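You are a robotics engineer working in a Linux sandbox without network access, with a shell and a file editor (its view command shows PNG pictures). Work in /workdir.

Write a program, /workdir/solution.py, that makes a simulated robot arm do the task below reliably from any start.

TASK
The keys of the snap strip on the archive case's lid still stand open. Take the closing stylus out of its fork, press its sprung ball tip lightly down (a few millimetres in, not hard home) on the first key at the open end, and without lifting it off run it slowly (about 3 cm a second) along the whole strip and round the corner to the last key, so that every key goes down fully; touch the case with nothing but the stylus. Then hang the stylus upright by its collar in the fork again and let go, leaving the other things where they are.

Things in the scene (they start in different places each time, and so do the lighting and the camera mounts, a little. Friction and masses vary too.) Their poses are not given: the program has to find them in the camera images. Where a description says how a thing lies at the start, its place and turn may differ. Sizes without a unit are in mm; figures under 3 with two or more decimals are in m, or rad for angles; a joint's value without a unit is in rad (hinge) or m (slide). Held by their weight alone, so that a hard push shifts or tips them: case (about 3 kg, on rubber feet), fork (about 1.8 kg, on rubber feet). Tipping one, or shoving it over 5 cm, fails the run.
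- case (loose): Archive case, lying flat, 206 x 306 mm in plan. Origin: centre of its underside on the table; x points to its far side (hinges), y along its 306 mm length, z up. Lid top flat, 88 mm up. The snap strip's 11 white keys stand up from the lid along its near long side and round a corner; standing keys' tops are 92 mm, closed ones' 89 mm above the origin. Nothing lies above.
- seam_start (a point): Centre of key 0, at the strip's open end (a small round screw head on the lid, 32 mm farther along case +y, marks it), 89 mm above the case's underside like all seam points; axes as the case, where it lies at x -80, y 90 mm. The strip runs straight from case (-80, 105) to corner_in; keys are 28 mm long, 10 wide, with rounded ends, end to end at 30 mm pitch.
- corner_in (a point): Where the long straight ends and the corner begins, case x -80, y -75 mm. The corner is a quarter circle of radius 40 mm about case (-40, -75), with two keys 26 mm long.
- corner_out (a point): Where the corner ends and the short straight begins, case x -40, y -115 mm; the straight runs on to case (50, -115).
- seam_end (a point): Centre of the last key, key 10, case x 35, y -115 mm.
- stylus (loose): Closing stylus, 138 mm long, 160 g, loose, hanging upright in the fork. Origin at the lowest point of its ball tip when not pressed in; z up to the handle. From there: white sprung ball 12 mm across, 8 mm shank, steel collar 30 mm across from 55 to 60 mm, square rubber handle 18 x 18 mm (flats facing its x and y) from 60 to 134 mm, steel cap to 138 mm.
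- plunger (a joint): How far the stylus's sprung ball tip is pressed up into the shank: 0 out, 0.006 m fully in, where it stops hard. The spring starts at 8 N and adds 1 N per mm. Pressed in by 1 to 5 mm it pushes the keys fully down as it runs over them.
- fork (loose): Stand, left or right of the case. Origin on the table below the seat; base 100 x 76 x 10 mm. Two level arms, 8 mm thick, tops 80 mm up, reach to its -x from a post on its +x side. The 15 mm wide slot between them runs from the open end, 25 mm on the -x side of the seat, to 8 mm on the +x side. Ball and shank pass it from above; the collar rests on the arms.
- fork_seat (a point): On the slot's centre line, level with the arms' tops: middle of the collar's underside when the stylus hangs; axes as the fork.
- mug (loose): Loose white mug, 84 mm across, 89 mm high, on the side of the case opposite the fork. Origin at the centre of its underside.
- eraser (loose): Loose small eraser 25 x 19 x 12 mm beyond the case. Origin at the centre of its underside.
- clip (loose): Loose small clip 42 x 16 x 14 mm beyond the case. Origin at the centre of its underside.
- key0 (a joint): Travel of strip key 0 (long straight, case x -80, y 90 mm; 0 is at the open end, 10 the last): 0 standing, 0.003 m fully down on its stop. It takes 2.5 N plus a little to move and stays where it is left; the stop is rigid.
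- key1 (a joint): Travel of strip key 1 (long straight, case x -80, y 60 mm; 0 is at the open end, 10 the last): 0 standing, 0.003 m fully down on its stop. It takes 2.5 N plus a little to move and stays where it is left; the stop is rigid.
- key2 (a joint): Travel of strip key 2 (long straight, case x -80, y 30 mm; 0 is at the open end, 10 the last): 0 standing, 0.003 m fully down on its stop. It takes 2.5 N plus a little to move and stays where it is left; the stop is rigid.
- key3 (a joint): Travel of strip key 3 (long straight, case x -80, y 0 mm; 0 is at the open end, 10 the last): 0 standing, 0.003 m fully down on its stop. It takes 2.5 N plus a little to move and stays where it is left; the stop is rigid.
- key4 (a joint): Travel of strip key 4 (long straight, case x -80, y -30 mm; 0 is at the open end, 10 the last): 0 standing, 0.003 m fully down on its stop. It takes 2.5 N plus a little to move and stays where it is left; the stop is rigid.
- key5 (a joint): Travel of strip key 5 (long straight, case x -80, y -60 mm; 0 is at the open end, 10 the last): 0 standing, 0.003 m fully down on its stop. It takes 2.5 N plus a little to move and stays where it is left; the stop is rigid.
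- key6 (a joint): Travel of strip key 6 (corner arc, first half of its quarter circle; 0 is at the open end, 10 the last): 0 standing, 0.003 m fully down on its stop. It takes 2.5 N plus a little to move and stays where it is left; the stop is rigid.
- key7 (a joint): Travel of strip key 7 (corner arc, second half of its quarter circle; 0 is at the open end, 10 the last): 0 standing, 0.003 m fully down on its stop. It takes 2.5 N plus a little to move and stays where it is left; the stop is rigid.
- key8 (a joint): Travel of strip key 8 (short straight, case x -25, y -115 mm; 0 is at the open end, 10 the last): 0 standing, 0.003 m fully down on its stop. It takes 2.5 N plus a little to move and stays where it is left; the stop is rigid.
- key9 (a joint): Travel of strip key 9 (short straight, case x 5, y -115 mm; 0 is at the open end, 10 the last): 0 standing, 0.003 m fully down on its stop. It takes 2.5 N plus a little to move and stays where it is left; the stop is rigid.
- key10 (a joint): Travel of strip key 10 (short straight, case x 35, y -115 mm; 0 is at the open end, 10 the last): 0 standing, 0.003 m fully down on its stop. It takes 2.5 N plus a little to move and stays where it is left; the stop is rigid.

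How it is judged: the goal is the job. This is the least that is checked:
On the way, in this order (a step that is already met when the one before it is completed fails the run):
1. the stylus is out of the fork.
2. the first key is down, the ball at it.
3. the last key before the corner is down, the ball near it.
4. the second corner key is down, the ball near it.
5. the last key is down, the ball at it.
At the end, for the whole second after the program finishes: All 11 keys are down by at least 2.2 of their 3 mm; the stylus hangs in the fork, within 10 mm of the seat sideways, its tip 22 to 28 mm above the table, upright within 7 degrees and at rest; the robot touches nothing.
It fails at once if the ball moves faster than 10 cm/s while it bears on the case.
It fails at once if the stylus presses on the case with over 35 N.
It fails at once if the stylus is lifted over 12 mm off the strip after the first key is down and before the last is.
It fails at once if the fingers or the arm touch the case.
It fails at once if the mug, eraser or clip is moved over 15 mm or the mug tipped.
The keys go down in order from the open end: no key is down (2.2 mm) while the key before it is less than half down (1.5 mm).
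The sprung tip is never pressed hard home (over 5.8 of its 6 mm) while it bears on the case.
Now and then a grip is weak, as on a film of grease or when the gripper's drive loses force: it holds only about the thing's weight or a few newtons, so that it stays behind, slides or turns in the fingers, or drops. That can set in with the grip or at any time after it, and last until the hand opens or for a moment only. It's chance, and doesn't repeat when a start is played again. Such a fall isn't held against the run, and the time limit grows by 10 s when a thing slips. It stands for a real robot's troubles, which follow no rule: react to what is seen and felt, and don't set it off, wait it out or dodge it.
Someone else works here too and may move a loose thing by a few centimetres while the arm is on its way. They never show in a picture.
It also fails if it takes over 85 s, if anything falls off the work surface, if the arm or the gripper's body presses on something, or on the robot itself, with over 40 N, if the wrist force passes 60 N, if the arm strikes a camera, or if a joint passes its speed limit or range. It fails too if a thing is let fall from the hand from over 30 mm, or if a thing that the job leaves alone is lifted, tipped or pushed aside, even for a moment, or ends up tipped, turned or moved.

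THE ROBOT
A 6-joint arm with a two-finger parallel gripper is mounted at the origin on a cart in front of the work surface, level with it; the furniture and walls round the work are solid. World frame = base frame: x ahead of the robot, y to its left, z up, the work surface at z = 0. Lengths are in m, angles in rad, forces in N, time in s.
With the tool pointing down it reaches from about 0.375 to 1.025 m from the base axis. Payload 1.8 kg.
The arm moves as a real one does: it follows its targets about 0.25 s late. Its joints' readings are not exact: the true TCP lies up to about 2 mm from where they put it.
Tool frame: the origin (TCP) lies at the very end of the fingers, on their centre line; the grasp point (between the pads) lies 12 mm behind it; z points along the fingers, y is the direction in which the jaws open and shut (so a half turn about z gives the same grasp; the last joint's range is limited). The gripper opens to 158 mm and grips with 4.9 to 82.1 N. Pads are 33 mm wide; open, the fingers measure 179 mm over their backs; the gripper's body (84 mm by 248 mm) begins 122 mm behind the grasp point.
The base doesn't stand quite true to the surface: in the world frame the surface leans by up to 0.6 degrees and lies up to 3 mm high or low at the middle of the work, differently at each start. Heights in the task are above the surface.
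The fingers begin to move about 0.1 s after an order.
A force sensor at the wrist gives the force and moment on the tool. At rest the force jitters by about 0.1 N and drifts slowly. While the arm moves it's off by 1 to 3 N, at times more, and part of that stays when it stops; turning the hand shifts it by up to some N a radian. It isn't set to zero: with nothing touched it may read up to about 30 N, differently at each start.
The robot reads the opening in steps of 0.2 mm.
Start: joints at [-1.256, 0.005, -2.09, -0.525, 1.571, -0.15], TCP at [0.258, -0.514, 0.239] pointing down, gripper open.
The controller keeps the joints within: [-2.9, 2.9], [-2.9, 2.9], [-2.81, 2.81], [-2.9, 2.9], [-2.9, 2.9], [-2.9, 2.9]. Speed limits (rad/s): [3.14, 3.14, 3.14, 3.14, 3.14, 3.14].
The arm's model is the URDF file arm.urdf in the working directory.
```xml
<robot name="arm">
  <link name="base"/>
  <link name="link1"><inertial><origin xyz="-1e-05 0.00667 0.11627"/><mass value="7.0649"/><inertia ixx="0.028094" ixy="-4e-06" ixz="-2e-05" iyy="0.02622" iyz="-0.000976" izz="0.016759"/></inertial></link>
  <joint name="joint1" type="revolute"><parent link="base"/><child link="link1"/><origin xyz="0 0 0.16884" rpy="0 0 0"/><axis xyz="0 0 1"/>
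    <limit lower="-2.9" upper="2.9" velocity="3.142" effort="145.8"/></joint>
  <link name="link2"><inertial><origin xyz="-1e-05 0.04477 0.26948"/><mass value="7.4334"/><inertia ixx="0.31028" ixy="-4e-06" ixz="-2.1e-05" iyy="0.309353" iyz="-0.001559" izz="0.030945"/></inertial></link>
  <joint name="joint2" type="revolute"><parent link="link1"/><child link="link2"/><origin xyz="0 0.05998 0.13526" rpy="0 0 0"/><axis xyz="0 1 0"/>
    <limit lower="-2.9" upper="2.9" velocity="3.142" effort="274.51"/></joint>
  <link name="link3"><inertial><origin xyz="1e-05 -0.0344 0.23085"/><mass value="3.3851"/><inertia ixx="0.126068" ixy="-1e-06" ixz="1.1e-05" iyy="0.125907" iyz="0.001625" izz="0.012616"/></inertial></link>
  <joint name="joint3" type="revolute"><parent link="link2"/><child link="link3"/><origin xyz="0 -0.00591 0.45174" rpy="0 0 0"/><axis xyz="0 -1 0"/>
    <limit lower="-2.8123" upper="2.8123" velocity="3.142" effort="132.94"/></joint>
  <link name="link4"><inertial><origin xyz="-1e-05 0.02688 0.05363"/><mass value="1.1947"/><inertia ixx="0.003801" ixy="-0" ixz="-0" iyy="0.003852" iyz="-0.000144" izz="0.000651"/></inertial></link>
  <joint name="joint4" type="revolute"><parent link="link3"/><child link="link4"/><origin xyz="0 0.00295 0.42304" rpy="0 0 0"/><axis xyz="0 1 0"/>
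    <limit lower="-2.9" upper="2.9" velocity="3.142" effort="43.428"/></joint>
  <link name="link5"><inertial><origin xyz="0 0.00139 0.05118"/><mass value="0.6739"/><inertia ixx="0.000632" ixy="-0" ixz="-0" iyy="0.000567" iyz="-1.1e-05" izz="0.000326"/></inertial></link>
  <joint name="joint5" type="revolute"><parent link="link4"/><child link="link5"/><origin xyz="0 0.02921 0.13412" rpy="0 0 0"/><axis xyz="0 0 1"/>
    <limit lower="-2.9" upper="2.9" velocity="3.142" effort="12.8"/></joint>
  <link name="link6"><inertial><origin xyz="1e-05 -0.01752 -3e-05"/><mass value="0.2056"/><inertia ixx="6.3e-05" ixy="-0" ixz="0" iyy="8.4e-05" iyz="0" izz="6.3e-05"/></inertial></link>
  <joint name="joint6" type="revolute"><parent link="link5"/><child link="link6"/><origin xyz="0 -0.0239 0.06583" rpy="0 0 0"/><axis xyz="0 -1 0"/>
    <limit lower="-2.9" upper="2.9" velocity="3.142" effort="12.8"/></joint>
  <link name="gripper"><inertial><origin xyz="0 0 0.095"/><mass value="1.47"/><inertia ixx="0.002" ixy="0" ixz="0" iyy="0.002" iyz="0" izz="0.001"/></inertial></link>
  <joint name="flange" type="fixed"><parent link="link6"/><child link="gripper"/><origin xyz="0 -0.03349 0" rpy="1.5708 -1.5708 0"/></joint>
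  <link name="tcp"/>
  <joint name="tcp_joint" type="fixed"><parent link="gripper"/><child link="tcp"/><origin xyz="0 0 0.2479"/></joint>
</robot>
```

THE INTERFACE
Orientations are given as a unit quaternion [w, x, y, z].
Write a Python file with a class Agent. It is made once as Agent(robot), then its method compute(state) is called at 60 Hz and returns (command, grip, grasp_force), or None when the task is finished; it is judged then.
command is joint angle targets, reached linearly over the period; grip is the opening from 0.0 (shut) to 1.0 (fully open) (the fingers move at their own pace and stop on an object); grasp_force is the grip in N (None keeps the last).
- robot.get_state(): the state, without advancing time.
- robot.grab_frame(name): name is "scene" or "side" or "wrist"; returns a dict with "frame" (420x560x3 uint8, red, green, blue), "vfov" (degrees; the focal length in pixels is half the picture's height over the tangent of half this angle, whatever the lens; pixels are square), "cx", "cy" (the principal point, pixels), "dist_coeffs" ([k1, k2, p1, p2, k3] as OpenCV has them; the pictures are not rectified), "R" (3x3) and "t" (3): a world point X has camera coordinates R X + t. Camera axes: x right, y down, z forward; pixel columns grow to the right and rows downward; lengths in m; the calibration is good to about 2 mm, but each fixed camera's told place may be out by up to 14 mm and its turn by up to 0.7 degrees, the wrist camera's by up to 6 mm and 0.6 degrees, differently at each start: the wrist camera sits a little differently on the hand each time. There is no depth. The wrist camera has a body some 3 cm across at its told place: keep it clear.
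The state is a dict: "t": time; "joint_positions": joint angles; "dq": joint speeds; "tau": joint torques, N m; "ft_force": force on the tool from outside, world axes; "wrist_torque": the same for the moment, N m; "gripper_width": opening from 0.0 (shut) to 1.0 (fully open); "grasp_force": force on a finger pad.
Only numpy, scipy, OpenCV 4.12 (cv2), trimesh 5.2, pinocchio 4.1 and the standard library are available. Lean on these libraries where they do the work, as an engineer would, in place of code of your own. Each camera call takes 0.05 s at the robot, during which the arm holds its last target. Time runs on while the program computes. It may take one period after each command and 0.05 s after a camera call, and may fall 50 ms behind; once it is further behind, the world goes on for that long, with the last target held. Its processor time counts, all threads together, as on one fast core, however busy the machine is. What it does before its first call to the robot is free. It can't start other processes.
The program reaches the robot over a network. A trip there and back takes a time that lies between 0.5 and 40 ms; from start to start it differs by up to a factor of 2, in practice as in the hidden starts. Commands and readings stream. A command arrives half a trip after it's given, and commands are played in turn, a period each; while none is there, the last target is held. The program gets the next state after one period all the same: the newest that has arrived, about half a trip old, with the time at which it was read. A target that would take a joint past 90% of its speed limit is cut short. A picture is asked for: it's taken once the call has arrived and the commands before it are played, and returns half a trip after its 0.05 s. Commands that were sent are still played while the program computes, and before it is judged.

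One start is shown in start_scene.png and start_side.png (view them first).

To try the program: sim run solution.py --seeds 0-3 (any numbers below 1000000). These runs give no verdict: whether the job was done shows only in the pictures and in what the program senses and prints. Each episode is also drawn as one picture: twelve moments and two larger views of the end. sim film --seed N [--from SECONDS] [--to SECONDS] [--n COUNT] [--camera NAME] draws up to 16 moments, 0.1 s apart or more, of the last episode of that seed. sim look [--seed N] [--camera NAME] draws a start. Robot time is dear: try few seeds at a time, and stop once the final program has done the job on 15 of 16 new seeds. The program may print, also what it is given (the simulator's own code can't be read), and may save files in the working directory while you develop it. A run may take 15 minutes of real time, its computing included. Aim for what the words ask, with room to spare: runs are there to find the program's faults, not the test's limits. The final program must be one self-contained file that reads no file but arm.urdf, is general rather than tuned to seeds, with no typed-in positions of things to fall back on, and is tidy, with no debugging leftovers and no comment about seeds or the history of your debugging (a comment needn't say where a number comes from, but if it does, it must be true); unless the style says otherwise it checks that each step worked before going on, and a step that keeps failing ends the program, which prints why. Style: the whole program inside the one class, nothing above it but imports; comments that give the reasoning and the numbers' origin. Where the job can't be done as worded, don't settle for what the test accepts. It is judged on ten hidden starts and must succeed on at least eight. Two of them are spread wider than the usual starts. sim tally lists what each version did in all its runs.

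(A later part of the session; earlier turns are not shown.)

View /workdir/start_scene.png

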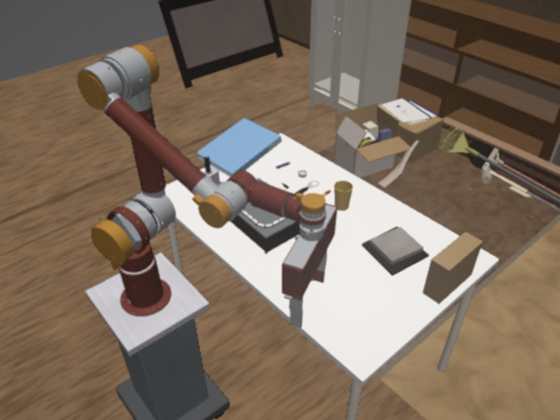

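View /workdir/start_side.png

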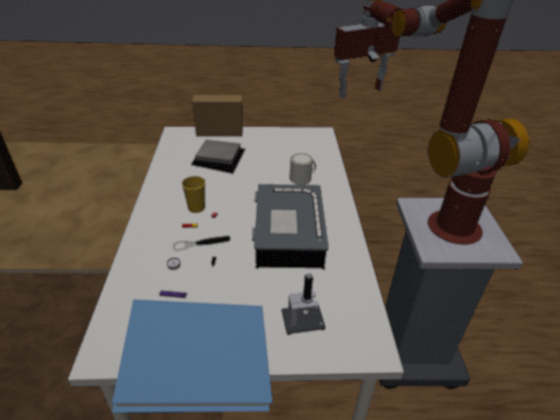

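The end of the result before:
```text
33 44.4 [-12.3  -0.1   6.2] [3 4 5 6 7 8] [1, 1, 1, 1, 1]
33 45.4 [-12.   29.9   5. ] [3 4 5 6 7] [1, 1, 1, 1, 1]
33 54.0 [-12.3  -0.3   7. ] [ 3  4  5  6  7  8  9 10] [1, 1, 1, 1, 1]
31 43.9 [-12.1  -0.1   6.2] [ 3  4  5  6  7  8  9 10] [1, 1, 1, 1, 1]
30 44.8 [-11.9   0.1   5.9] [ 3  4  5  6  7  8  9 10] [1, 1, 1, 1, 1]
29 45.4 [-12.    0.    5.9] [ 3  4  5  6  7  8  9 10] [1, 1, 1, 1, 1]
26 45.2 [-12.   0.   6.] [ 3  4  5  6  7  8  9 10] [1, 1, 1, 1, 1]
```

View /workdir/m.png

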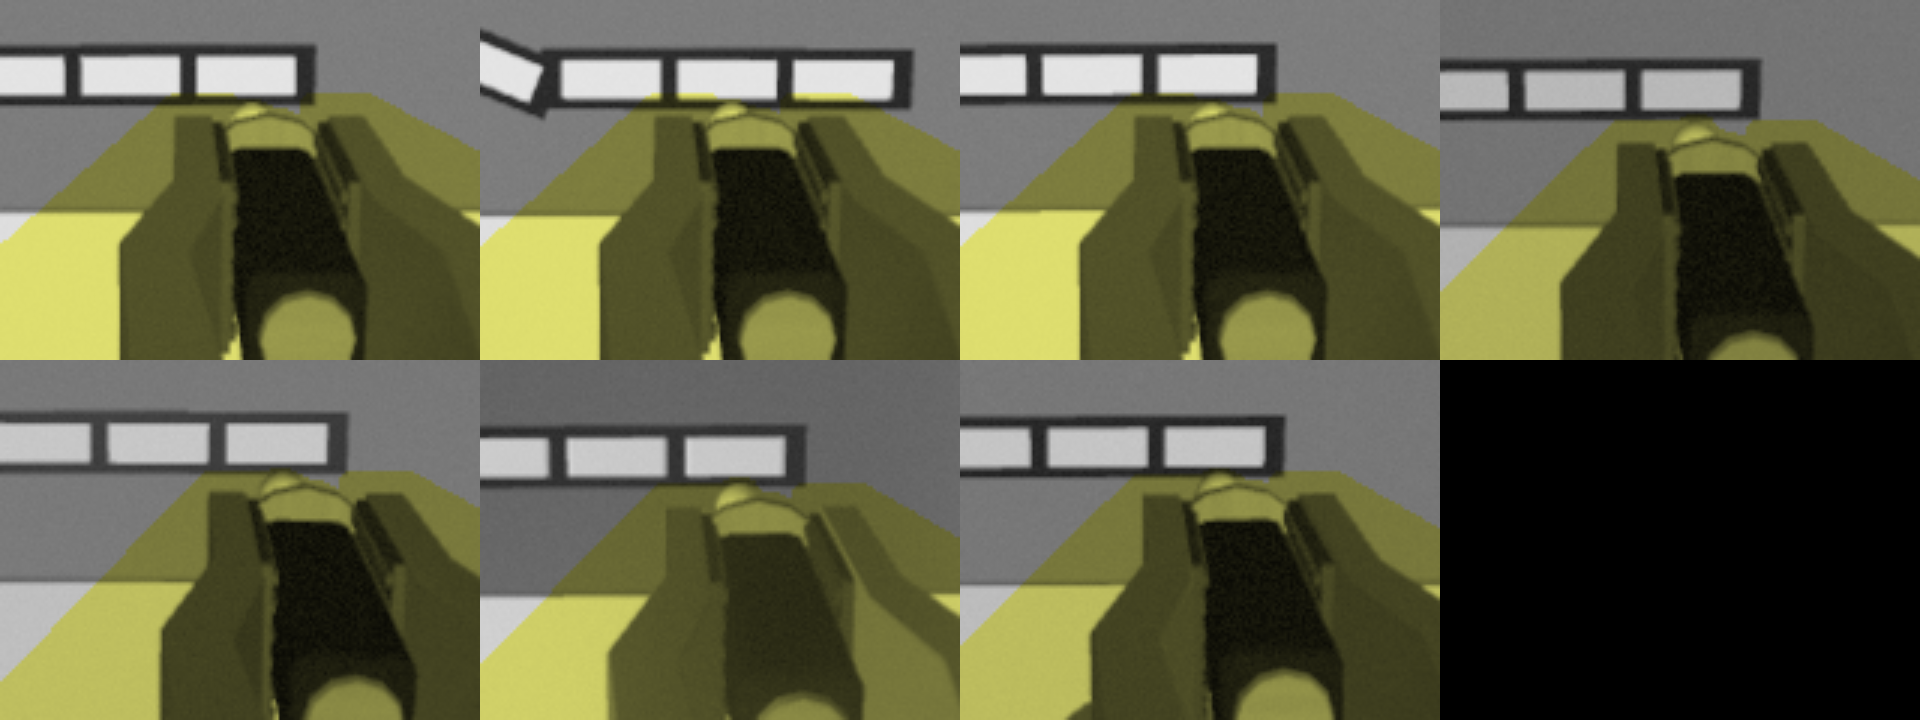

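```bash
cd /workdir && python3 - <<'E'
s=open('solution.py').read()
def rep(a,b):
    global s
    assert s.count(a)==1,a; s=s.replace(a,b)
rep('''                yield from self.carry(self.over(self.KEY_AT[-1], 0.006, aside=-0.012), speed=0.05)
                self.update_case(self.look(), s)
                if self.closed.all():
                    return
''','''                for aside in (-0.016, -0.035):  # the second is for a stylus that sits askew, so fingers hide keys
                    yield from self.carry(self.over(self.KEY_AT[-1], 0.006, aside), speed=0.05)
                    self.update_case(self.look(), s)
                    if self.closed.all():
                        return
''')
open('solution.py','w').write(s)
t=open('tail.py').read().replace("raw=s._raw","raw=s._raw[-45:]");open('tail.py','w').write(t)
E
python3 chk.py && sim run solution.py --seeds 116-119 | cut -c1-260
```

```text
undefined set() unused ['compute']
seed 116: ran (58.93 s, 1.85 s of it while the program computed)
  peaks (forces smoothed over 0.04 s; joint_speed as a share of its limit): {'wrist_N': 10.93, 'joint_speed': 0.64}
  printed:
     57.3 s  done: all keys are seen down and the stylus hangs in the fork
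seed 117: ran (58.31 s, 1.62 s of it while the program computed)
  peaks (forces smoothed over 0.04 s; joint_speed as a share of its limit): {'wrist_N': 10.97, 'joint_speed': 0.62}; upsets: ['case was moved 29 mm at 23.2 s']
  printed:
     56.7 s  done: all keys are seen down and the stylus hangs in the fork
seed 118: ran (58.82 s, 1.61 s of it while the program computed)
  peaks (forces smoothed over 0.04 s; joint_speed as a share of its limit): {'wrist_N': 12.12, 'joint_speed': 0.64}; upsets: ['case was moved 15 mm at 23.7 s']
  printed:
     57.2 s  done: all keys are seen down and the stylus hangs in the fork
seed 119: ran (65.79 s, 1.9 s of it while the program computed)
  peaks (forces smoothed over 0.04 s; joint_speed as a share of its limit): {'wrist_N': 11.64, 'joint_speed': 0.65}; upsets: ['case was moved 27 mm at 26.5 s']
  printed:
     27.5 s  the case has been moved
     64.1 s  done: all keys are seen down and the stylus hangs in the fork
seed 116 drawn, picture: /workdir/pics/film_56_116.png
seed 117 drawn, picture: /workdir/pics/film_56_117.png
seed 118 drawn, picture: /workdir/pics/film_56_118.png
seed 119 drawn, picture: /workdir/pics/film_56_119.png
4 run
```

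```bash
cd /workdir && sim run solution.py --seeds 120-123 | cut -c1-260
```

```text
seed 120: ran (65.99 s, 1.86 s of it while the program computed)
  peaks (forces smoothed over 0.04 s; joint_speed as a share of its limit): {'wrist_N': 10.98, 'joint_speed': 0.66}
  printed:
     23.9 s  the stylus has slipped in the fingers
     31.4 s  gripping afresh on the strip
     33.7 s  the stylus has slipped in the fingers
     35.2 s  gripping afresh on the strip
     64.3 s  done: all keys are seen down and the stylus hangs in the fork
seed 121: ran (60.21 s, 1.65 s of it while the program computed)
  peaks (forces smoothed over 0.04 s; joint_speed as a share of its limit): {'wrist_N': 11.56, 'joint_speed': 0.6}; upsets: ['case was moved 15 mm at 24.5 s']
  printed:
     25.2 s  the case has been moved
     58.5 s  done: all keys are seen down and the stylus hangs in the fork
seed 122: ran (57.85 s, 1.63 s of it while the program computed)
  peaks (forces smoothed over 0.04 s; joint_speed as a share of its limit): {'wrist_N': 11.95, 'joint_speed': 0.62}; upsets: ['case was moved 25 mm at 22.6 s']
  printed:
     56.2 s  done: all keys are seen down and the stylus hangs in the fork
seed 123: ran (57.84 s, 1.9 s of it while the program computed)
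  peaks (forces smoothed over 0.04 s; joint_speed as a share of its limit): {'wrist_N': 10.86, 'joint_speed': 0.64}; upsets: ['case was moved 18 mm at 3.3 s']
  printed:
     56.2 s  done: all keys are seen down and the stylus hangs in the fork
seed 120 drawn, picture: /workdir/pics/film_60_120.png
seed 121 drawn, picture: /workdir/pics/film_60_121.png
seed 122 drawn, picture: /workdir/pics/film_60_122.png
seed 123 drawn, picture: /workdir/pics/film_60_123.png
4 run
```

```bash
cd /workdir && sim film --seed 120 --from 21 --to 36 --n 16 --camera wrist && python3 - <<'E'
import cv2,numpy as np
I=cv2.imread('pics/part_7_120.png');c=[]
for k in range(16):
    im=I[k//4*225:k//4*225+225,k%4*300:k%4*300+300];im=cv2.resize(im[95:180,140:205],None,fx=3.5,fy=3.5,interpolation=cv2.INTER_CUBIC);cv2.putText(im,'%d'%(21+k),(3,15),0,.5,(0,0,255));cv2.line(im,(0,215),(300,215),(0,255,0));c.append(im)
cv2.imwrite('m.png',np.vstack([np.hstack(c[:8]),np.hstack(c[8:])]))
E
```

View /workdir/m.png

```text
picture: /workdir/pics/part_7_120.png
```

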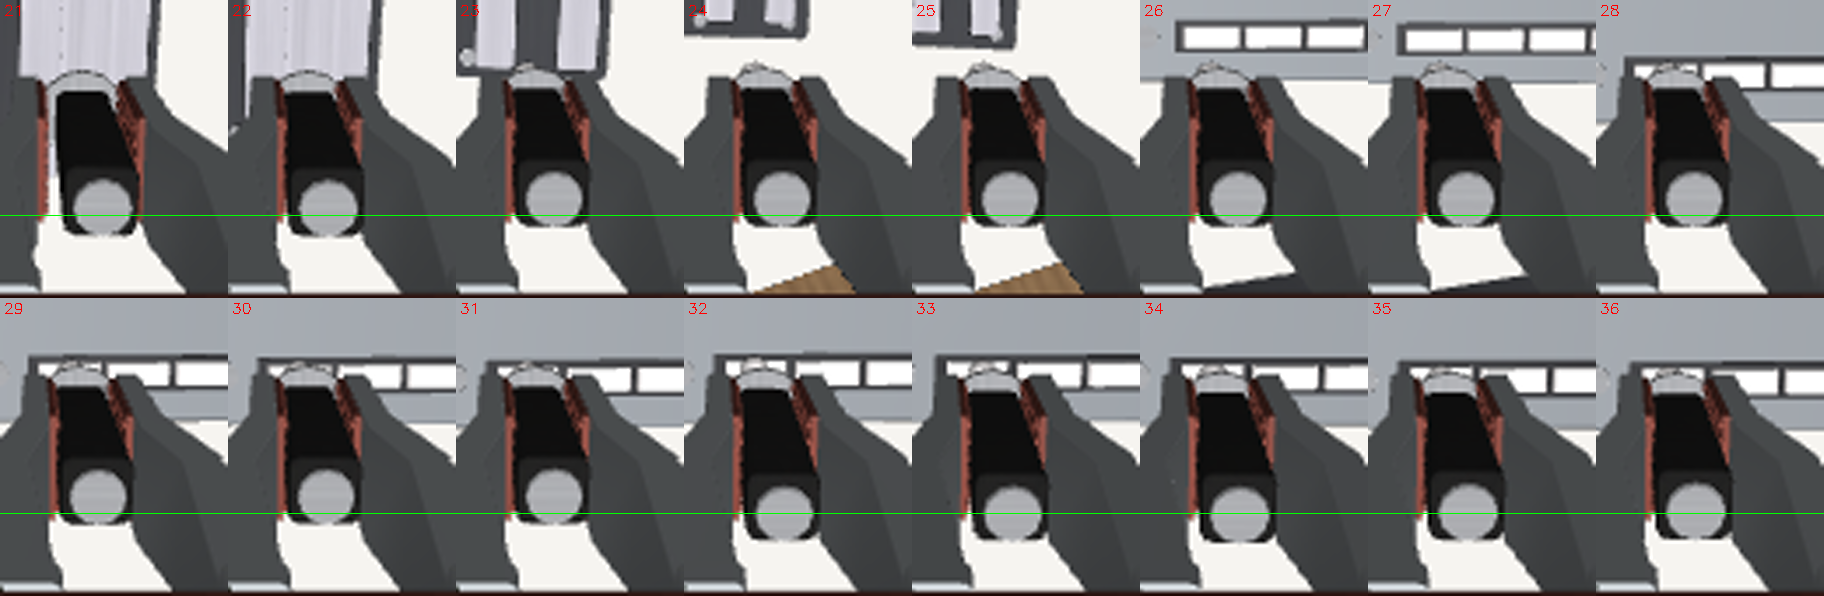

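```bash
cd /workdir && sim run solution.py --seeds 124-127 | cut -c1-260
```

```text
seed 124: ran (56.08 s, 1.6 s of it while the program computed)
  peaks (forces smoothed over 0.04 s; joint_speed as a share of its limit): {'wrist_N': 10.9, 'joint_speed': 0.63}
  printed:
     54.4 s  done: all keys are seen down and the stylus hangs in the fork
seed 125: ran (56.97 s, 1.65 s of it while the program computed)
  peaks (forces smoothed over 0.04 s; joint_speed as a share of its limit): {'wrist_N': 12.64, 'joint_speed': 0.63}; upsets: ['case was moved 32 mm at 22.8 s']
  printed:
     55.3 s  done: all keys are seen down and the stylus hangs in the fork
seed 126: ran (62.5 s, 1.84 s of it while the program computed)
  peaks (forces smoothed over 0.04 s; joint_speed as a share of its limit): {'wrist_N': 11.67, 'joint_speed': 0.64}; upsets: ['case was moved 18 mm at 26.0 s']
  printed:
     26.9 s  the case has been moved
     60.8 s  done: all keys are seen down and the stylus hangs in the fork
seed 127: ran (14.53 s, 0.5 s of it while the program computed)
  peaks (forces smoothed over 0.04 s; joint_speed as a share of its limit): {'wrist_N': 2.5, 'joint_speed': 0.64}
  printed:
     12.9 s  stopped: the arm cannot reach [0.508 0.251 0.182]
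seed 124 drawn, picture: /workdir/pics/film_64_124.png
seed 125 drawn, picture: /workdir/pics/film_64_125.png
seed 126 drawn, picture: /workdir/pics/film_64_126.png
seed 127 drawn, picture: /workdir/pics/film_64_127.png
4 run
```

View /workdir/pics/film_64_127.png

```bash
cd /workdir && cat solution.py tail.py > dev.py && sim run dev.py --seeds 127 | cut -c1-200; cat > t28.py <<'E'
from lib import *
D=load(34);ims=[]
for v in D['views']:
    a,w=at(v)
    if a.case is None and v is not D['views'][0]: continue
    if a.case is None: a.case=last=D['views'][-1]['case'];a.mount=D['views'][-1]['mount']
    f0=a.fit_outlines;out=[]
    def fo(*x):
        r=f0(*x);out.append(r);return r
    a.fit_outlines=fo;f=a.find_fork(w)
    print('%.1f'%v['t'],f is not None,[(T[:3,3].round(3),round(np.degrees(a.yaw(T))),s.round(2)) for T,s in out])
    ims.append(v['gray'])
grid(ims,3)
E
python3 t28.py
```

View /workdir/m.png

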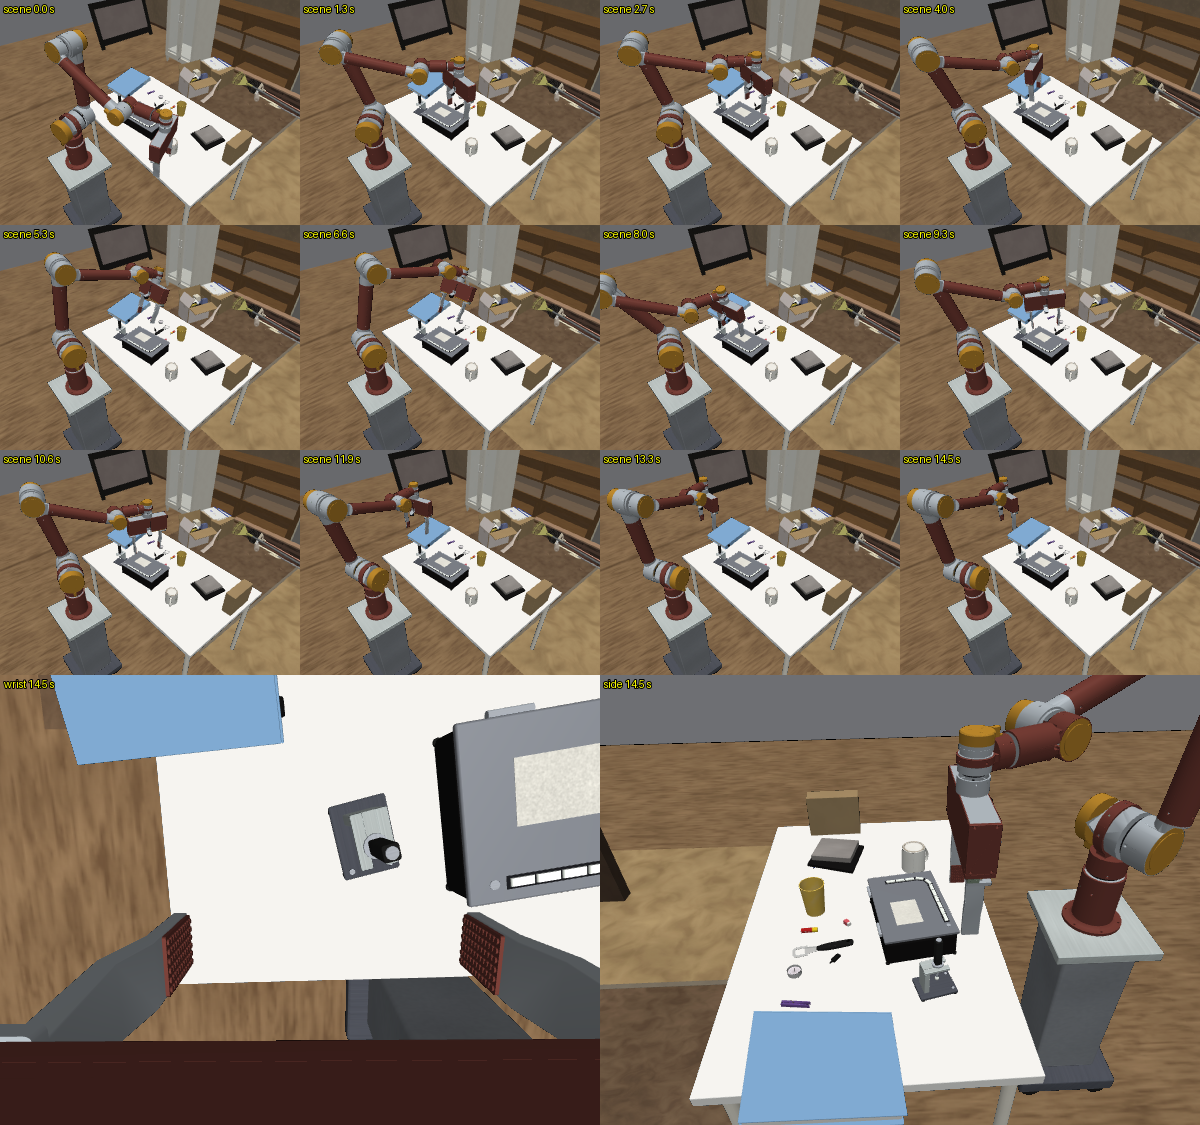

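```text
seed 127: ran (14.56 s, 0.51 s of it while the program computed)
  peaks (forces smoothed over 0.04 s; joint_speed as a share of its limit): {'wrist_N': 2.5, 'joint_speed': 0.64}
  printed:
    d/r034.pkl
     12.9 s  stopped: the arm cannot reach [0.508 0.251 0.182]
seed 127 drawn, picture: /workdir/pics/film_65_127.png
1 run
2.1 False [(array([ 0.496, -0.102, -0.004]), -81, array([0.59])), (array([ 0.495, -0.102, -0.012]), -81, array([0.59, 0.08])), (array([ 0.497, -0.112, -0.004]), 99, array([0.59])), (array([ 0.497, -0.112, -0.005]), 99, array([0.6 , 0.04]))]
12.9 True [(array([ 0.499,  0.248, -0.005]), 14, array([1.])), (array([ 0.499,  0.248, -0.005]), 14, array([1.  , 0.63])), (array([ 0.508,  0.251, -0.004]), -166, array([1.])), (array([ 0.508,  0.251, -0.003]), -166, array([1.  , 0.73]))]
```

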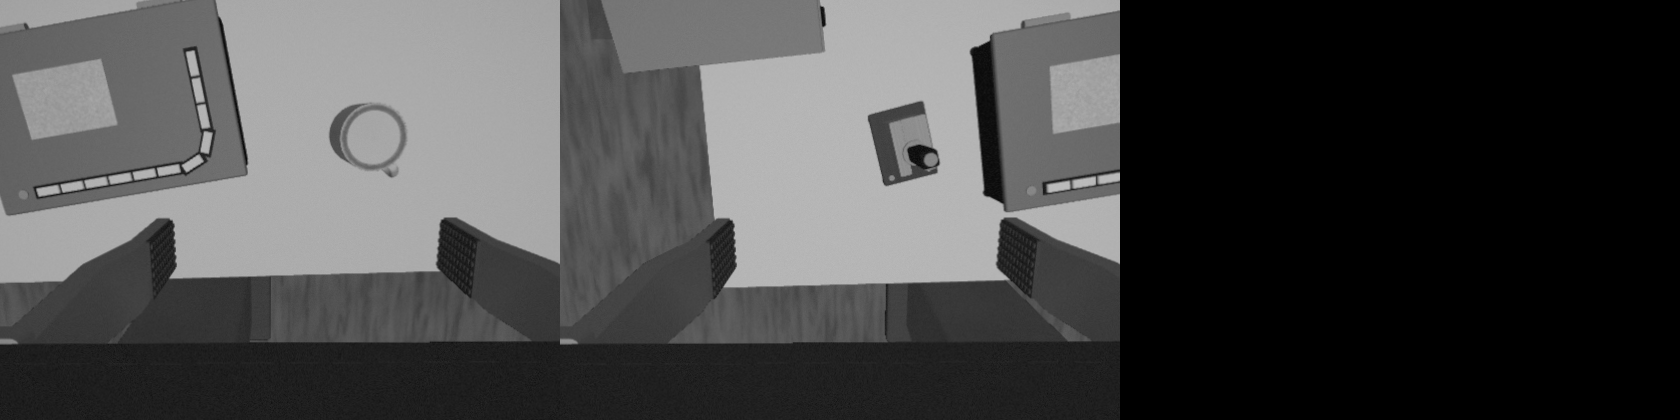

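```bash
cd /workdir && cat > t29.py <<'E'
from lib import *
import sys
T=[];Fa=[]
for n in list(range(9,35)):
    try: D=load(n)
    except Exception: continue
    V=D['views'];good=[v for v in V if v['fork'] is not None] 
    ref=good[1] if len(good)>1 else V[-1];true=ref['fork'] if ref['fork'] is not None else solution.Agent.pose(.499,.248,-.005,rz=.245)
    row=[]
    for v in V:
        if v['hand'][2,3]<.15 or v['t']>18: continue
        a,w=at(v);a.case=ref['case'];a.mount=ref['mount'];a.zoom=ref['zoom'];a.fork=None;f0=a.fit_outlines;out=[]
        def fo(*x):
            r=f0(*x);out.append(r);return r
        a.fit_outlines=fo;f=a.find_fork(w)
        for P,s in out:
            if len(s)<2: continue
            if np.linalg.norm((P-true)[:2,3])<.02:
                if P[:3,0]@true[:3,0]>0: row.append('%.2f/%.2f'%tuple(s))
                else: row.append('(%.2f)'%s[1])
            else: Fa.append((round(s[0],2),round(s[1],2),round(P[2,3]*1e3)))
    print(n,'yaw %.0f'%np.degrees(a.yaw(true)),true[:2,3].round(2),'case %.0f'%np.degrees(a.yaw(ref['case'])),' '.join(row))
print([tuple(map(float,f)) for f in sorted(Fa)[-15:]])
E
python3 t29.py
```

```text
Traceback (most recent call last):
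  File "/workdir/t29.py", line 15, in <module>
    a.fit_outlines=fo;f=a.find_fork(w)
                        ~~~~~~~~~~~^^^
  File "/workdir/solution.py", line 515, in find_fork
    table = np.dstack([corner[0] + cell * ix, corner[1] + cell * iy, np.full(ix.shape, self.case[2, 3] + 0.007)])
                                                                                       ~~~~~~~~~^^^^^^
TypeError: 'NoneType' object is not subscriptable
```

```bash
cd /workdir && sed -i "s/^    row=\[\]/    row=[]\n    if ref['case'] is None: continue/" t29.py && python3 t29.py
```

```text
10 yaw 15 [ 0.56 -0.3 ] case -6 1.00/0.92 (0.59) 1.00/0.76 (0.64)
11 yaw -2 [0.43 0.37] case 2 1.00/1.00 (0.57) 1.00/0.99 (0.64)
12 yaw 19 [0.42 0.29] case 6 1.00/1.00 (0.90) 0.93/0.95 (0.49) 1.00/0.98 (0.53) 1.00/1.00 (0.63) 1.00/0.99 (0.64)
13 yaw 15 [ 0.41 -0.41] case -10 0.98/0.97 (0.63) 1.00/0.97 (0.67)
14 yaw -11 [0.5 0.3] case -8 1.00/0.00 (0.00) 0.94/0.96 (0.48) 1.00/1.00 (0.66) 1.00/1.00 (0.65) 1.00/1.00 (0.66)
15 yaw -11 [0.5 0.3] case -8 1.00/0.00 (0.00) 0.94/0.96 (0.48) 1.00/1.00 (0.66) 1.00/1.00 (0.66) 1.00/1.00 (0.64)
16 yaw 19 [0.42 0.29] case 6 1.00/1.00 (0.90) 0.94/0.95 (0.49) 1.00/1.00 (0.53) 1.00/0.79 (0.51) 1.00/0.97 (0.64)
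17 yaw -18 [ 0.46 -0.22] case -7 1.00/0.98 (0.85) 0.98/0.89 (0.59) 0.93/0.92 (0.66) 1.00/0.96 (0.82) 1.00/0.81 (0.63)
18 yaw -17 [0.56 0.23] case -11 0.93/0.00 (0.00) 0.93/0.00 (0.00) 1.00/1.00 (0.64) 1.00/0.96 (0.65)
19 yaw -18 [ 0.46 -0.22] case -7 1.00/0.98 (0.85) 0.98/0.89 (0.59) 0.93/0.92 (0.66) 1.00/0.96 (0.82) 1.00/0.81 (0.65)
20 yaw -23 [ 0.55 -0.24] case -6 1.00/1.00 (0.68) 0.89/0.62 (0.50) 1.00/0.95 (0.67)
21 yaw 10 [0.43 0.19] case 8 1.00/0.78 (0.85) 0.91/0.68 (0.35) 1.00/0.89 (0.60) 0.29/0.00 1.00/0.82 (0.56) 1.00/0.75 (0.62)
22 yaw -14 [ 0.47 -0.2 ] case -1 1.00/0.98 (0.81) 0.73/1.00 (0.52) 0.97/0.00 (0.00) 1.00/0.00 (0.00) 1.00/0.97 (0.58)
23 yaw 22 [ 0.45 -0.25] case -2 1.00/0.98 (0.69) 0.93/0.80 (0.35) 1.00/0.94 (0.62) 0.98/0.93 (0.70) 1.00/0.84 (0.62)
24 yaw 6 [0.54 0.18] case -4 0.95/0.81 (0.56) 0.96/0.92 (0.57) 1.00/0.96 (0.57) 1.00/0.92 (0.62)
25 yaw 3 [0.55 0.27] case -10 0.74/0.00 (0.00) 0.95/0.88 (0.54) 0.93/0.96 (0.58) 1.00/0.96 (0.55) 1.00/0.73 (0.62)
26 yaw -7 [0.58 0.27] case -8 (0.00) 0.84/0.00 0.94/0.96 (0.64) 1.00/1.00 (0.66) 1.00/1.00 (0.63)
27 yaw -7 [0.58 0.27] case -8 (0.00) 0.84/0.00 0.94/0.96 (0.64) 1.00/1.00 (0.66) 1.00/1.00 (0.63)
28 yaw -7 [0.58 0.27] case -8 (0.00) 0.84/0.00 0.94/0.96 (0.64) 1.00/1.00 (0.66) 1.00/1.00 (0.62)
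29 yaw 22 [0.51 0.37] case 4 0.96/0.00 (0.12) 0.90/0.88 (0.64) 1.00/0.89 (0.66) 1.00/0.84 (0.62)
30 yaw -0 [0.43 0.28] case -4 0.91/0.47 (0.50) 0.93/0.77 (0.55) 1.00/0.96 (0.55) 1.00/0.94 (0.82) 1.00/0.82 (0.66)
31 yaw 2 [ 0.5 -0.4] case 9 1.00/0.87 (0.58) 0.90/0.82 (0.77) 1.00/0.76 (0.64)
33 yaw -4 [ 0.57 -0.37] case 7 1.00/0.96 (0.60) 1.00/1.00 (0.64)
34 yaw 14 [0.5  0.25] case 9 0.95/0.66 (0.54) 0.96/0.92 (0.55) 1.00/0.63 (0.73)
[(0.8, 0.33, 7.0), (0.82, 0.07, -1.0), (0.83, 0.05, 2.0), (0.85, 0.06, 2.0), (0.85, 0.24, 3.0), (0.88, 0.08, 3.0), (0.88, 0.12, 3.0), (0.89, 0.0, 0.0), (0.91, 0.0, 3.0), (0.91, 0.06, 3.0), (0.94, 0.0, -23.0), (0.94, 0.0, -23.0), (0.95, 0.0, 1.0), (0.97, 0.14, -1.0), (0.98, 0.1, 0.0)]
```

```bash
cd /workdir && python3 - <<'E'
s=open('solution.py').read()
def rep(a,b):
    global s
    assert s.count(a)==1,a; s=s.replace(a,b)
rep('''            # The base looks the same after a half turn. The top plate tells the two apart, or the last pose does.
            guesses = [centre @ self.pose(rz=flip) @ self.pose(x=-0.005) for flip in (0, np.pi)]
            fits = [self.fit_fork(view, g) for g in guesses if self.fork is None or g[:3, 0] @ self.fork[:3, 0] >= 0]
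            fork, _ = max(fits, key=lambda fit: fit[1])
''','''            fork = self.fit_fork(view, centre @ self.pose(x=-0.005))         # the seat is 5 mm off the base's centre
''')
rep('''        angles, scores = np.radians''','''        # From above the fork looks much the same after a half turn. Its open end is taken to be on the robot's side.
        angles, scores = np.radians''')
rep('''"""The fork's pose near guess and how well it fits, or (None, 0).''','''"""The fork's pose near guess, or None.''')
rep("return (fork, support.sum()) if sound else (None, 0)","return fork if sound else None")
rep("fork, _ = self.fit_fork(view, self.fork, hidden=True)\n            if fork is not None:\n                self","fork = self.fit_fork(view, self.fork, hidden=True)\n            if fork is not None:\n                self")
rep("fork, _ = self.fit_fork(view, self.fork, hidden=True)","fork = self.fit_fork(view, self.fork, hidden=True)")
open('solution.py','w').write(s)
E
python3 chk.py; cat > t30.py <<'E'
from lib import *
from scipy.ndimage import gaussian_filter1d
def short(a,view,key):
    along = np.arange(-160, 161) * 0.0001
    lines = np.array([np.c_[x + 0 * along, along, 0 * along - 0.003] for x in np.linspace(-0.002, 0.002, 5)])
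    p = a.sample(view.gray, a.project(view, a.apply(a.over(a.KEY_AT[key], 0), lines)));sl = gaussian_filter1d(p.mean(axis=0), 3, order=1)
    return 1e3*((0.026 if key in (6, 7) else 0.028)-(along[250 + sl[250:].argmin()] - along[sl[:70].argmax()]))
for n in [10,11,12,13,15,16,17,18,20,21,22,23,24,25,26,29,30,31,33]:
    D=load(n);V=D['views'];hang=[];hid=[];ks=[];fresh=None
    for v in V:
        if v['fork'] is None: continue
        a,w=at(v);f0=a.fit_outlines;out=[]
        def fo(*x):
            r=f0(*x);out.append(r);return r
        a.fit_outlines=fo;near=np.linalg.norm((w.hand-a.fork)[:2,3])
        if v['held'] is None and near<.02 and w.width>.03:
            f=a.find_fork(w) if w.hand[2,3]>.105 else None
            if f is not None: a.fork=f
            out.clear();a.fit_hanging(w);hang.append(max(out,key=lambda f:f[1].sum())[1].min())
        elif v['held'] is not None and near<.008:
            if fresh is None: a.fit_held(w,fresh=True);fresh=max(out,key=lambda f:f[1].sum())[1]
            elif v['t']>40:
                f=a.fit_fork(w,a.fork,hidden=True);hid.append('%.2f %.1fmm'%(out[-1][1][0],1e3*np.linalg.norm((out[-1][0]-w.hand@a.held)[:2,3])))
        elif v['held'] is not None and a.update_case(w,0) is not None: ks+=[short(a,w,k) for k in a.find_keys(w).index]
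    ks=np.array(ks);c=V[-1]['case']
    print(n,'case',c[:2,3].round(2),'hang',np.round(hang,2),'fresh',None if fresh is None else fresh.round(2),'slot',hid,'up<=%.1f down>=%.1f'%(ks[ks<1.3].max(initial=0),ks[ks>1.3].min(initial=9)))
E
python3 t30.py
```

```bash
cd /workdir && cat > t31.py <<'E'
from lib import *
A=solution.Agent;P=A.pose;rng=np.random.default_rng(1)
def go(a,T):
    S=a.target;sh=T[:3,3]-S[:3,3];import pinocchio as pin;tn=pin.log3(T[:3,:3]@S[:3,:3].T);a.ik(T)
    for u in np.linspace(0,1,9)[1:]:
        M=P(*(S[:3,3]+u*sh));M[:3,:3]=pin.exp3(u*tn)@S[:3,:3];a.command(M)
from collections import Counter
C=Counter();ex={}
for i in range(400):
    a=A(Rb());case=P(rng.uniform(.47,.72),rng.uniform(-.16,.16),rz=rng.uniform(-.45,.45));a.case=case;sd=rng.choice([-1,1])
    fork=P(case[0,3]+rng.uniform(-.14,.06),case[1,3]+sd*rng.uniform(.24,.42),rz=rng.uniform(-.8,.8));a.held=A.DOWN@P(z=-.062);H=np.linalg.inv(a.held)
    if np.linalg.norm(fork[:2,3])<.43: continue
    mid=case@P(-.03,-.02,.092)
    steps=[('v',P(.47,-.22,.34)@A.DOWN),('v',P(.47,0,.34)@A.DOWN)]+[('cal%s'%((t,r),),mid@P(ry=r,rz=t)@P(-.06,0,.2)@A.DOWN) for t,r in((-1.1,0),(0,.5),(0,-.25),(1.1,0))]
    steps+=[('fv',P(*(case[:2,3]+(-.09,s*.32)),.32)@A.DOWN) for s in(1,-1)]+[('fork',fork@P(z=z)@A.DOWN) for z in(.185,.085)]+[('exit',fork@P(-.045,0,z)@A.DOWN) for z in(.1,.195)]
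    steps+=[('hover',a.over(0,.04,-.012)@H)]+[('strip',a.over(s,-.005)@H) for s in np.linspace(0,.3,6)]+[('check',a.over(.3,.006,-.035)@H)]+[('back',fork@P(-.045,0,z)@A.DOWN) for z in(.195,.1)]
    C['n']+=1
    for name,T in steps:
        try: go(a,T)
        except A.Stop as e: C[name]+=1;ex.setdefault(name,[]).append((case[:2,3].round(2).tolist(),round(a.yaw(case),2),fork[:2,3].round(2).tolist(),round(a.yaw(fork),2)));break
print(C)
for k,v in ex.items(): print(k,sorted(v)[-4:])
E
python3 t31.py
```

```text
undefined set() unused ['compute']
10 case [0.51 0.12] hang [1.   0.9  0.82 0.98] fresh [0.62 1.   0.75] slot ['1.00 0.1mm'] up<=0.5 down>=2.0
11 case [ 0.52 -0.03] hang [1.   0.93 0.85 1.  ] fresh [0.64 1.   0.75] slot ['1.00 0.2mm'] up<=0.6 down>=2.2
12 case [0.55 0.05] hang [0.98 0.9  0.91 0.98] fresh [0.69 1.   0.88] slot ['1.00 0.3mm'] up<=0.7 down>=2.2
13 case [0.54 0.08] hang [1.   0.9  0.82 0.98] fresh [0.77 1.   0.88] slot ['1.00 0.3mm'] up<=0.7 down>=2.2
15 case [ 0.52 -0.01] hang [1.   0.93 0.84 1.  ] fresh [0.67 1.   0.88] slot ['1.00 0.2mm'] up<=0.4 down>=2.0
16 case [0.55 0.05] hang [0.98 0.9  0.91 0.98] fresh [0.77 1.   0.88] slot ['1.00 0.4mm'] up<=0.8 down>=2.2
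17 case [0.54 0.07] hang [1.   0.9  0.88 0.98] fresh [0.69 1.   0.75] slot ['1.00 0.2mm'] up<=0.6 down>=1.9
18 case [ 0.49 -0.1 ] hang [1.   0.76 0.62 1.  ] fresh [0.75 1.   0.88] slot ['1.00 0.3mm'] up<=0.6 down>=2.1
20 case [0.53 0.11] hang [0.98 0.93 0.88 0.9  0.88 0.9  0.88] fresh [0.67 1.   0.75] slot ['1.00 0.2mm', '1.00 2.7mm'] up<=0.8 down>=2.0
21 case [ 0.58 -0.02] hang [0.95 0.86 0.78 0.9 ] fresh [0.71 1.   0.75] slot ['1.00 0.9mm'] up<=0.7 down>=2.1
22 case [0.59 0.12] hang [1.   0.97 0.88] fresh [0.69 1.   0.88] slot ['1.00 0.2mm', '1.00 0.6mm'] up<=0.8 down>=2.0
23 case [0.56 0.02] hang [1.   0.9  0.85 0.92] fresh [0.69 1.   0.88] slot ['1.00 0.7mm'] up<=0.8 down>=1.9
24 case [ 0.55 -0.07] hang [1.   0.9  0.85] fresh [0.69 1.   0.75] slot ['0.99 0.8mm', '0.99 0.9mm'] up<=0.6 down>=1.9
25 case [ 0.55 -0.01] hang [0.95 0.83 0.82 0.27] fresh [0.69 1.   0.88] slot ['1.00 0.2mm'] up<=1.3 down>=1.6
26 case [ 0.52 -0.03] hang [1.   0.97 0.88 1.  ] fresh [0.73 1.   0.75] slot ['0.99 0.2mm'] up<=0.4 down>=1.9
29 case [0.54 0.05] hang [1.   0.86 0.81] fresh [0.69 0.9  0.75] slot [] up<=0.6 down>=1.8
30 case [0.5  0.02] hang [0.98 0.9  0.88 0.98] fresh [0.77 1.   0.75] slot ['1.00 0.2mm'] up<=0.7 down>=2.1
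31 case [ 0.6  -0.06] hang [1.   0.93 0.91 0.98] fresh [0.69 1.   0.75] slot ['1.00 0.2mm'] up<=0.4 down>=1.8
33 case [0.54 0.05] hang [1.   0.93 0.84 0.9 ] fresh [0.75 1.   0.75] slot ['1.00 0.1mm'] up<=0.4 down>=1.9
```

```text
Counter({'n': 399})
```

```bash
cd /workdir && cat > t32.py <<'E'
from lib import *
ims=[]
for n in [18,21,25,29]:
    V=[v for v in load(n)['views'] if v['fork'] is not None and v['held'] is None and np.linalg.norm((v['hand']-v['fork'])[:2,3])<.02 and v['width']>.03]
    for v in V[1:3] if n!=25 else V[2:4]:
        a,w=at(v);f0=a.fit_outlines;out=[]
        def fo(*x):
            r=f0(*x);out.append(r);return r
        a.fit_outlines=fo;a.fit_hanging(w);T,s=max(out,key=lambda f:f[1].sum());print(n,[o[1].round(2) for o in out],np.degrees(a.yaw(np.linalg.inv(a.fork)@T)))
        c=a.project(w,a.apply(T,np.array([0,0,.11]))).astype(int)-(45,55)
        im=cv2.resize(cv2.cvtColor((255*(v['gray']/255.)**.6).astype(np.uint8),cv2.COLOR_GRAY2BGR)[c[1]:c[1]+120,c[0]:c[0]+90],None,fx=5,fy=5,interpolation=cv2.INTER_CUBIC)
        for s in(a.cap,a.handle): cv2.polylines(im,[cv2.convexHull(((a.project(w,a.apply(T,s))-c+.5)*5-.5).round().astype(np.int32))],True,(0,0,255),1)
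        ims.append(im)
grid(ims,4)
E
python3 t32.py
```

View /workdir/m.png

```text
18 [array([1.  , 0.76]), array([1.  , 0.76]), array([0.55, 0.97]), array([1.  , 0.79]), array([0.45, 0.14])] 1.7641397030982529
18 [array([1.  , 0.62]), array([1.  , 0.62]), array([0.57, 0.91]), array([1.  , 0.62]), array([0.44, 0.16])] 1.5882078237420054
21 [array([1.  , 0.86]), array([1.  , 0.86]), array([0.61, 0.86]), array([1.  , 0.86]), array([0.52, 0.08])] -3.8772354400434863
21 [array([1.  , 0.78]), array([1.  , 0.78]), array([0.56, 0.84]), array([1.  , 0.78]), array([0.54, 0.17])] -3.9697870506962505
25 [array([0.99, 0.82]), array([0.99, 0.82]), array([0.57, 0.85]), array([0.99, 0.82]), array([0.38, 0.24])] 2.651620306068089
25 [array([0.25, 0.14]), array([0.27, 0.23]), array([0.15, 0.36]), array([0.19, 0.27]), array([0.2, 0.1])] -17.343404575772613
29 [array([1.  , 0.86]), array([1.  , 0.86]), array([0.58, 0.86]), array([1.  , 0.86]), array([0.44, 0.15])] -3.3210453867349488
29 [array([1.  , 0.81]), array([1.  , 0.81]), array([0.55, 0.84]), array([1.  , 0.81]), array([0.55, 0.17])] -3.093720593484023
```

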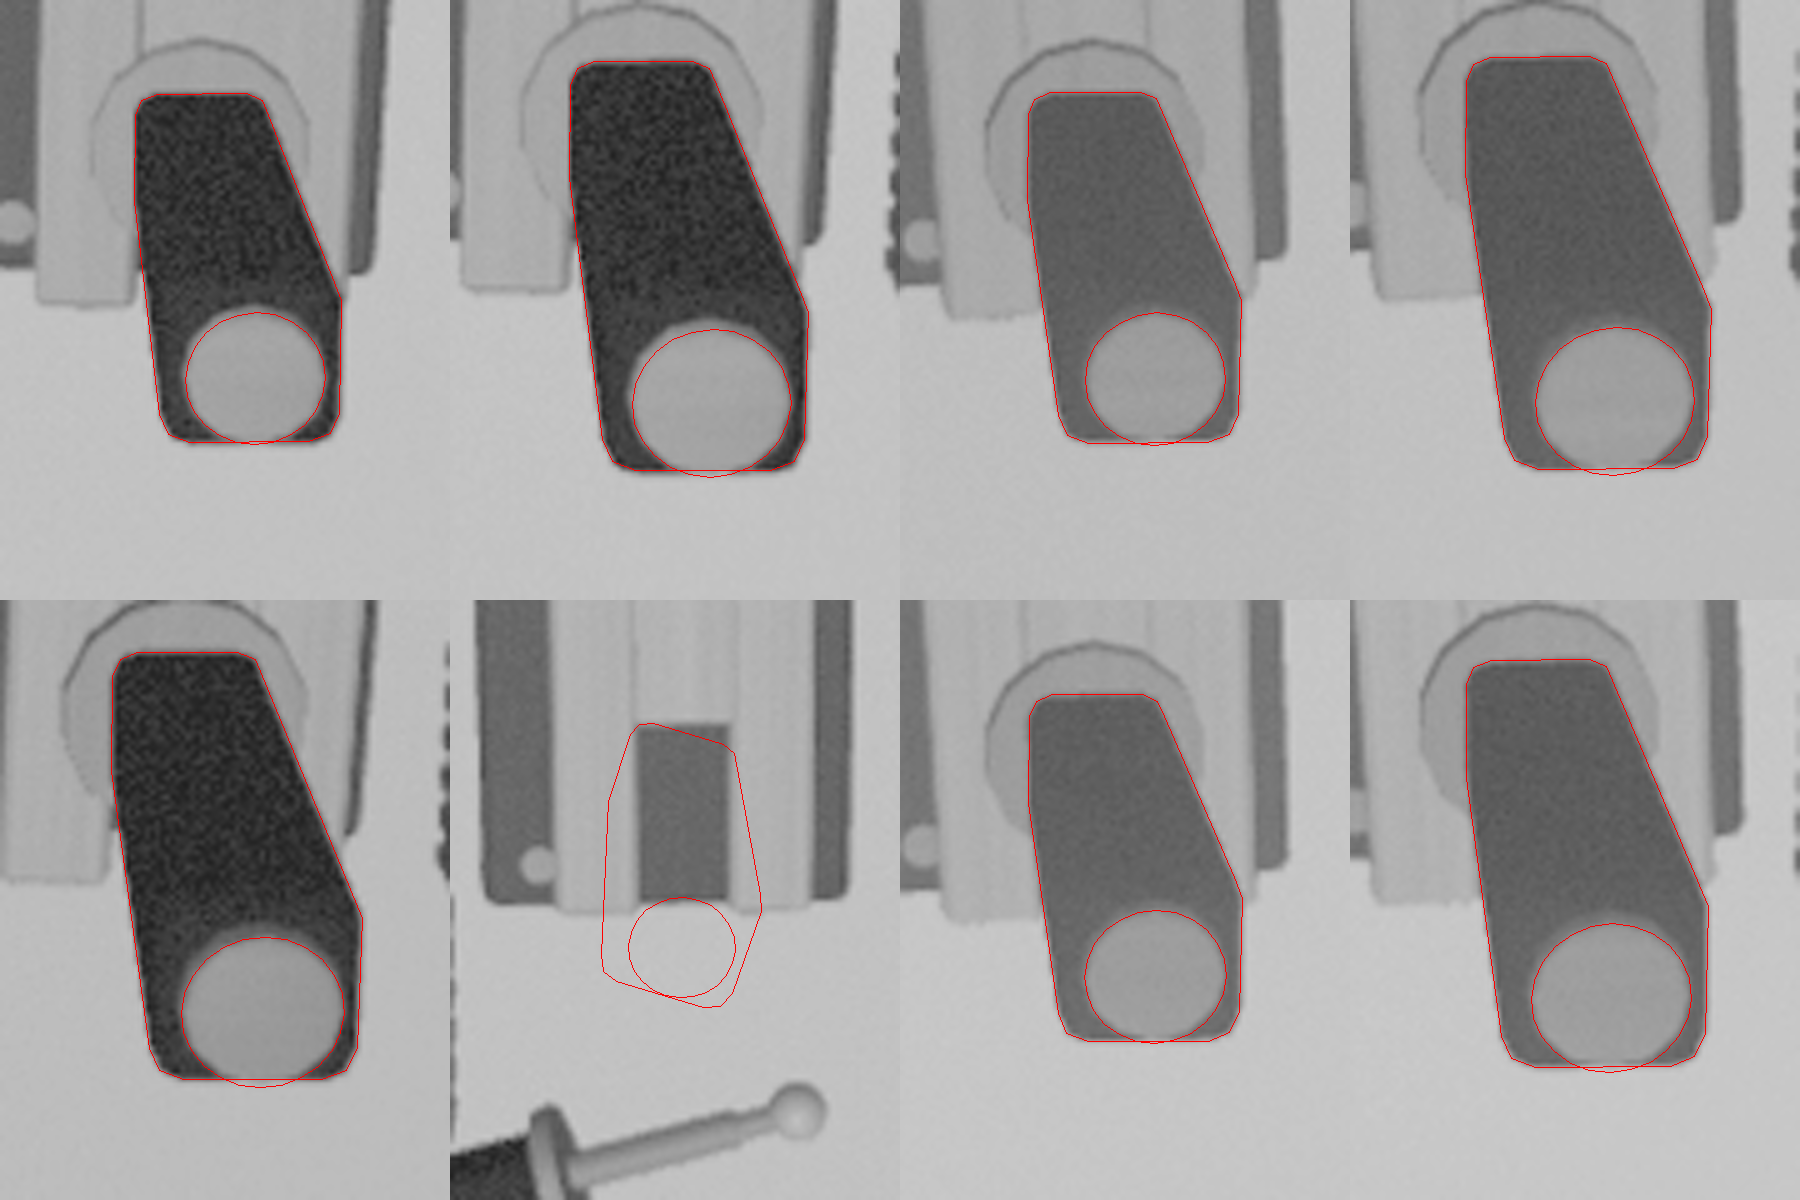

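```bash
cd /workdir && python3 - <<'E'
s=open('solution.py').read()
def rep(a,b):
    global s
    assert s.count(a)==1,a; s=s.replace(a,b)
rep('''        stylus, support = max(fits, key=lambda fit: fit[1].sum())
        return stylus if support.min() > 0.6 else None
''','''        # The handle counts for more: the cap's outline swells when the light catches its wall.
        stylus, support = max(fits, key=lambda fit: fit[1] @ (3, 1))
        return stylus if np.all(support > (0.7, 0.4)) else None
''')
open('solution.py','w').write(s)
E
python3 chk.py && awk 'length>120' solution.py && python3 - <<'E'
import sys; sys.path.insert(0,'/workdir')
from lib import *
bad=0;N=0
for n in [10,11,12,13,15,16,17,18,20,21,22,23,24,25,26,29,30,31,33]:
    for v in load(n)['views']:
        if v['fork'] is not None and v['held'] is None and np.linalg.norm((v['hand']-v['fork'])[:2,3])<.02 and v['width']>.03:
            a,w=at(v);N+=1
            if w.hand[2,3]>.105:
                f=a.find_fork(w)
                if f is None: print('no fork',n,v['t'])
                else: a.fork=f
            if a.fit_hanging(w) is None: print('no stylus',n,v['t'])
print(N)
E
md5sum solution.py; sim run solution.py --seeds 127-131 | cut -c1-260
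```

```text
undefined set() unused ['compute']
no stylus 25 77.0
76
8e26320e3fb5aa360cfe5bd350f334dd  solution.py
seed 127: ran (58.66 s, 1.79 s of it while the program computed)
  peaks (forces smoothed over 0.04 s; joint_speed as a share of its limit): {'wrist_N': 12.54, 'joint_speed': 0.64}
  printed:
     57.0 s  done: all keys are seen down and the stylus hangs in the fork
seed 128: ran (58.99 s, 1.8 s of it while the program computed)
  peaks (forces smoothed over 0.04 s; joint_speed as a share of its limit): {'wrist_N': 11.67, 'joint_speed': 0.63}
  printed:
     57.3 s  done: all keys are seen down and the stylus hangs in the fork
seed 129: ran (56.13 s, 1.59 s of it while the program computed)
  peaks (forces smoothed over 0.04 s; joint_speed as a share of its limit): {'wrist_N': 10.39, 'joint_speed': 0.6}
  printed:
     54.5 s  done: all keys are seen down and the stylus hangs in the fork
seed 130: ran (61.16 s, 1.82 s of it while the program computed)
  peaks (forces smoothed over 0.04 s; joint_speed as a share of its limit): {'wrist_N': 11.67, 'joint_speed': 0.63}; upsets: ['case was moved 34 mm at 25.5 s']
  printed:
     59.5 s  done: all keys are seen down and the stylus hangs in the fork
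seed 131: ran (23.18 s, 1.18 s of it while the program computed)
  peaks (forces smoothed over 0.04 s; joint_speed as a share of its limit): {'wrist_N': 2.06, 'joint_speed': 0.63}
  printed:
     21.6 s  stopped: the fork is not in sight
seed 127 drawn, picture: /workdir/pics/film_70_127.png
seed 128 drawn, picture: /workdir/pics/film_70_128.png
seed 129 drawn, picture: /workdir/pics/film_70_129.png
seed 130 drawn, picture: /workdir/pics/film_70_130.png
seed 131 drawn, picture: /workdir/pics/film_70_131.png
5 run
```

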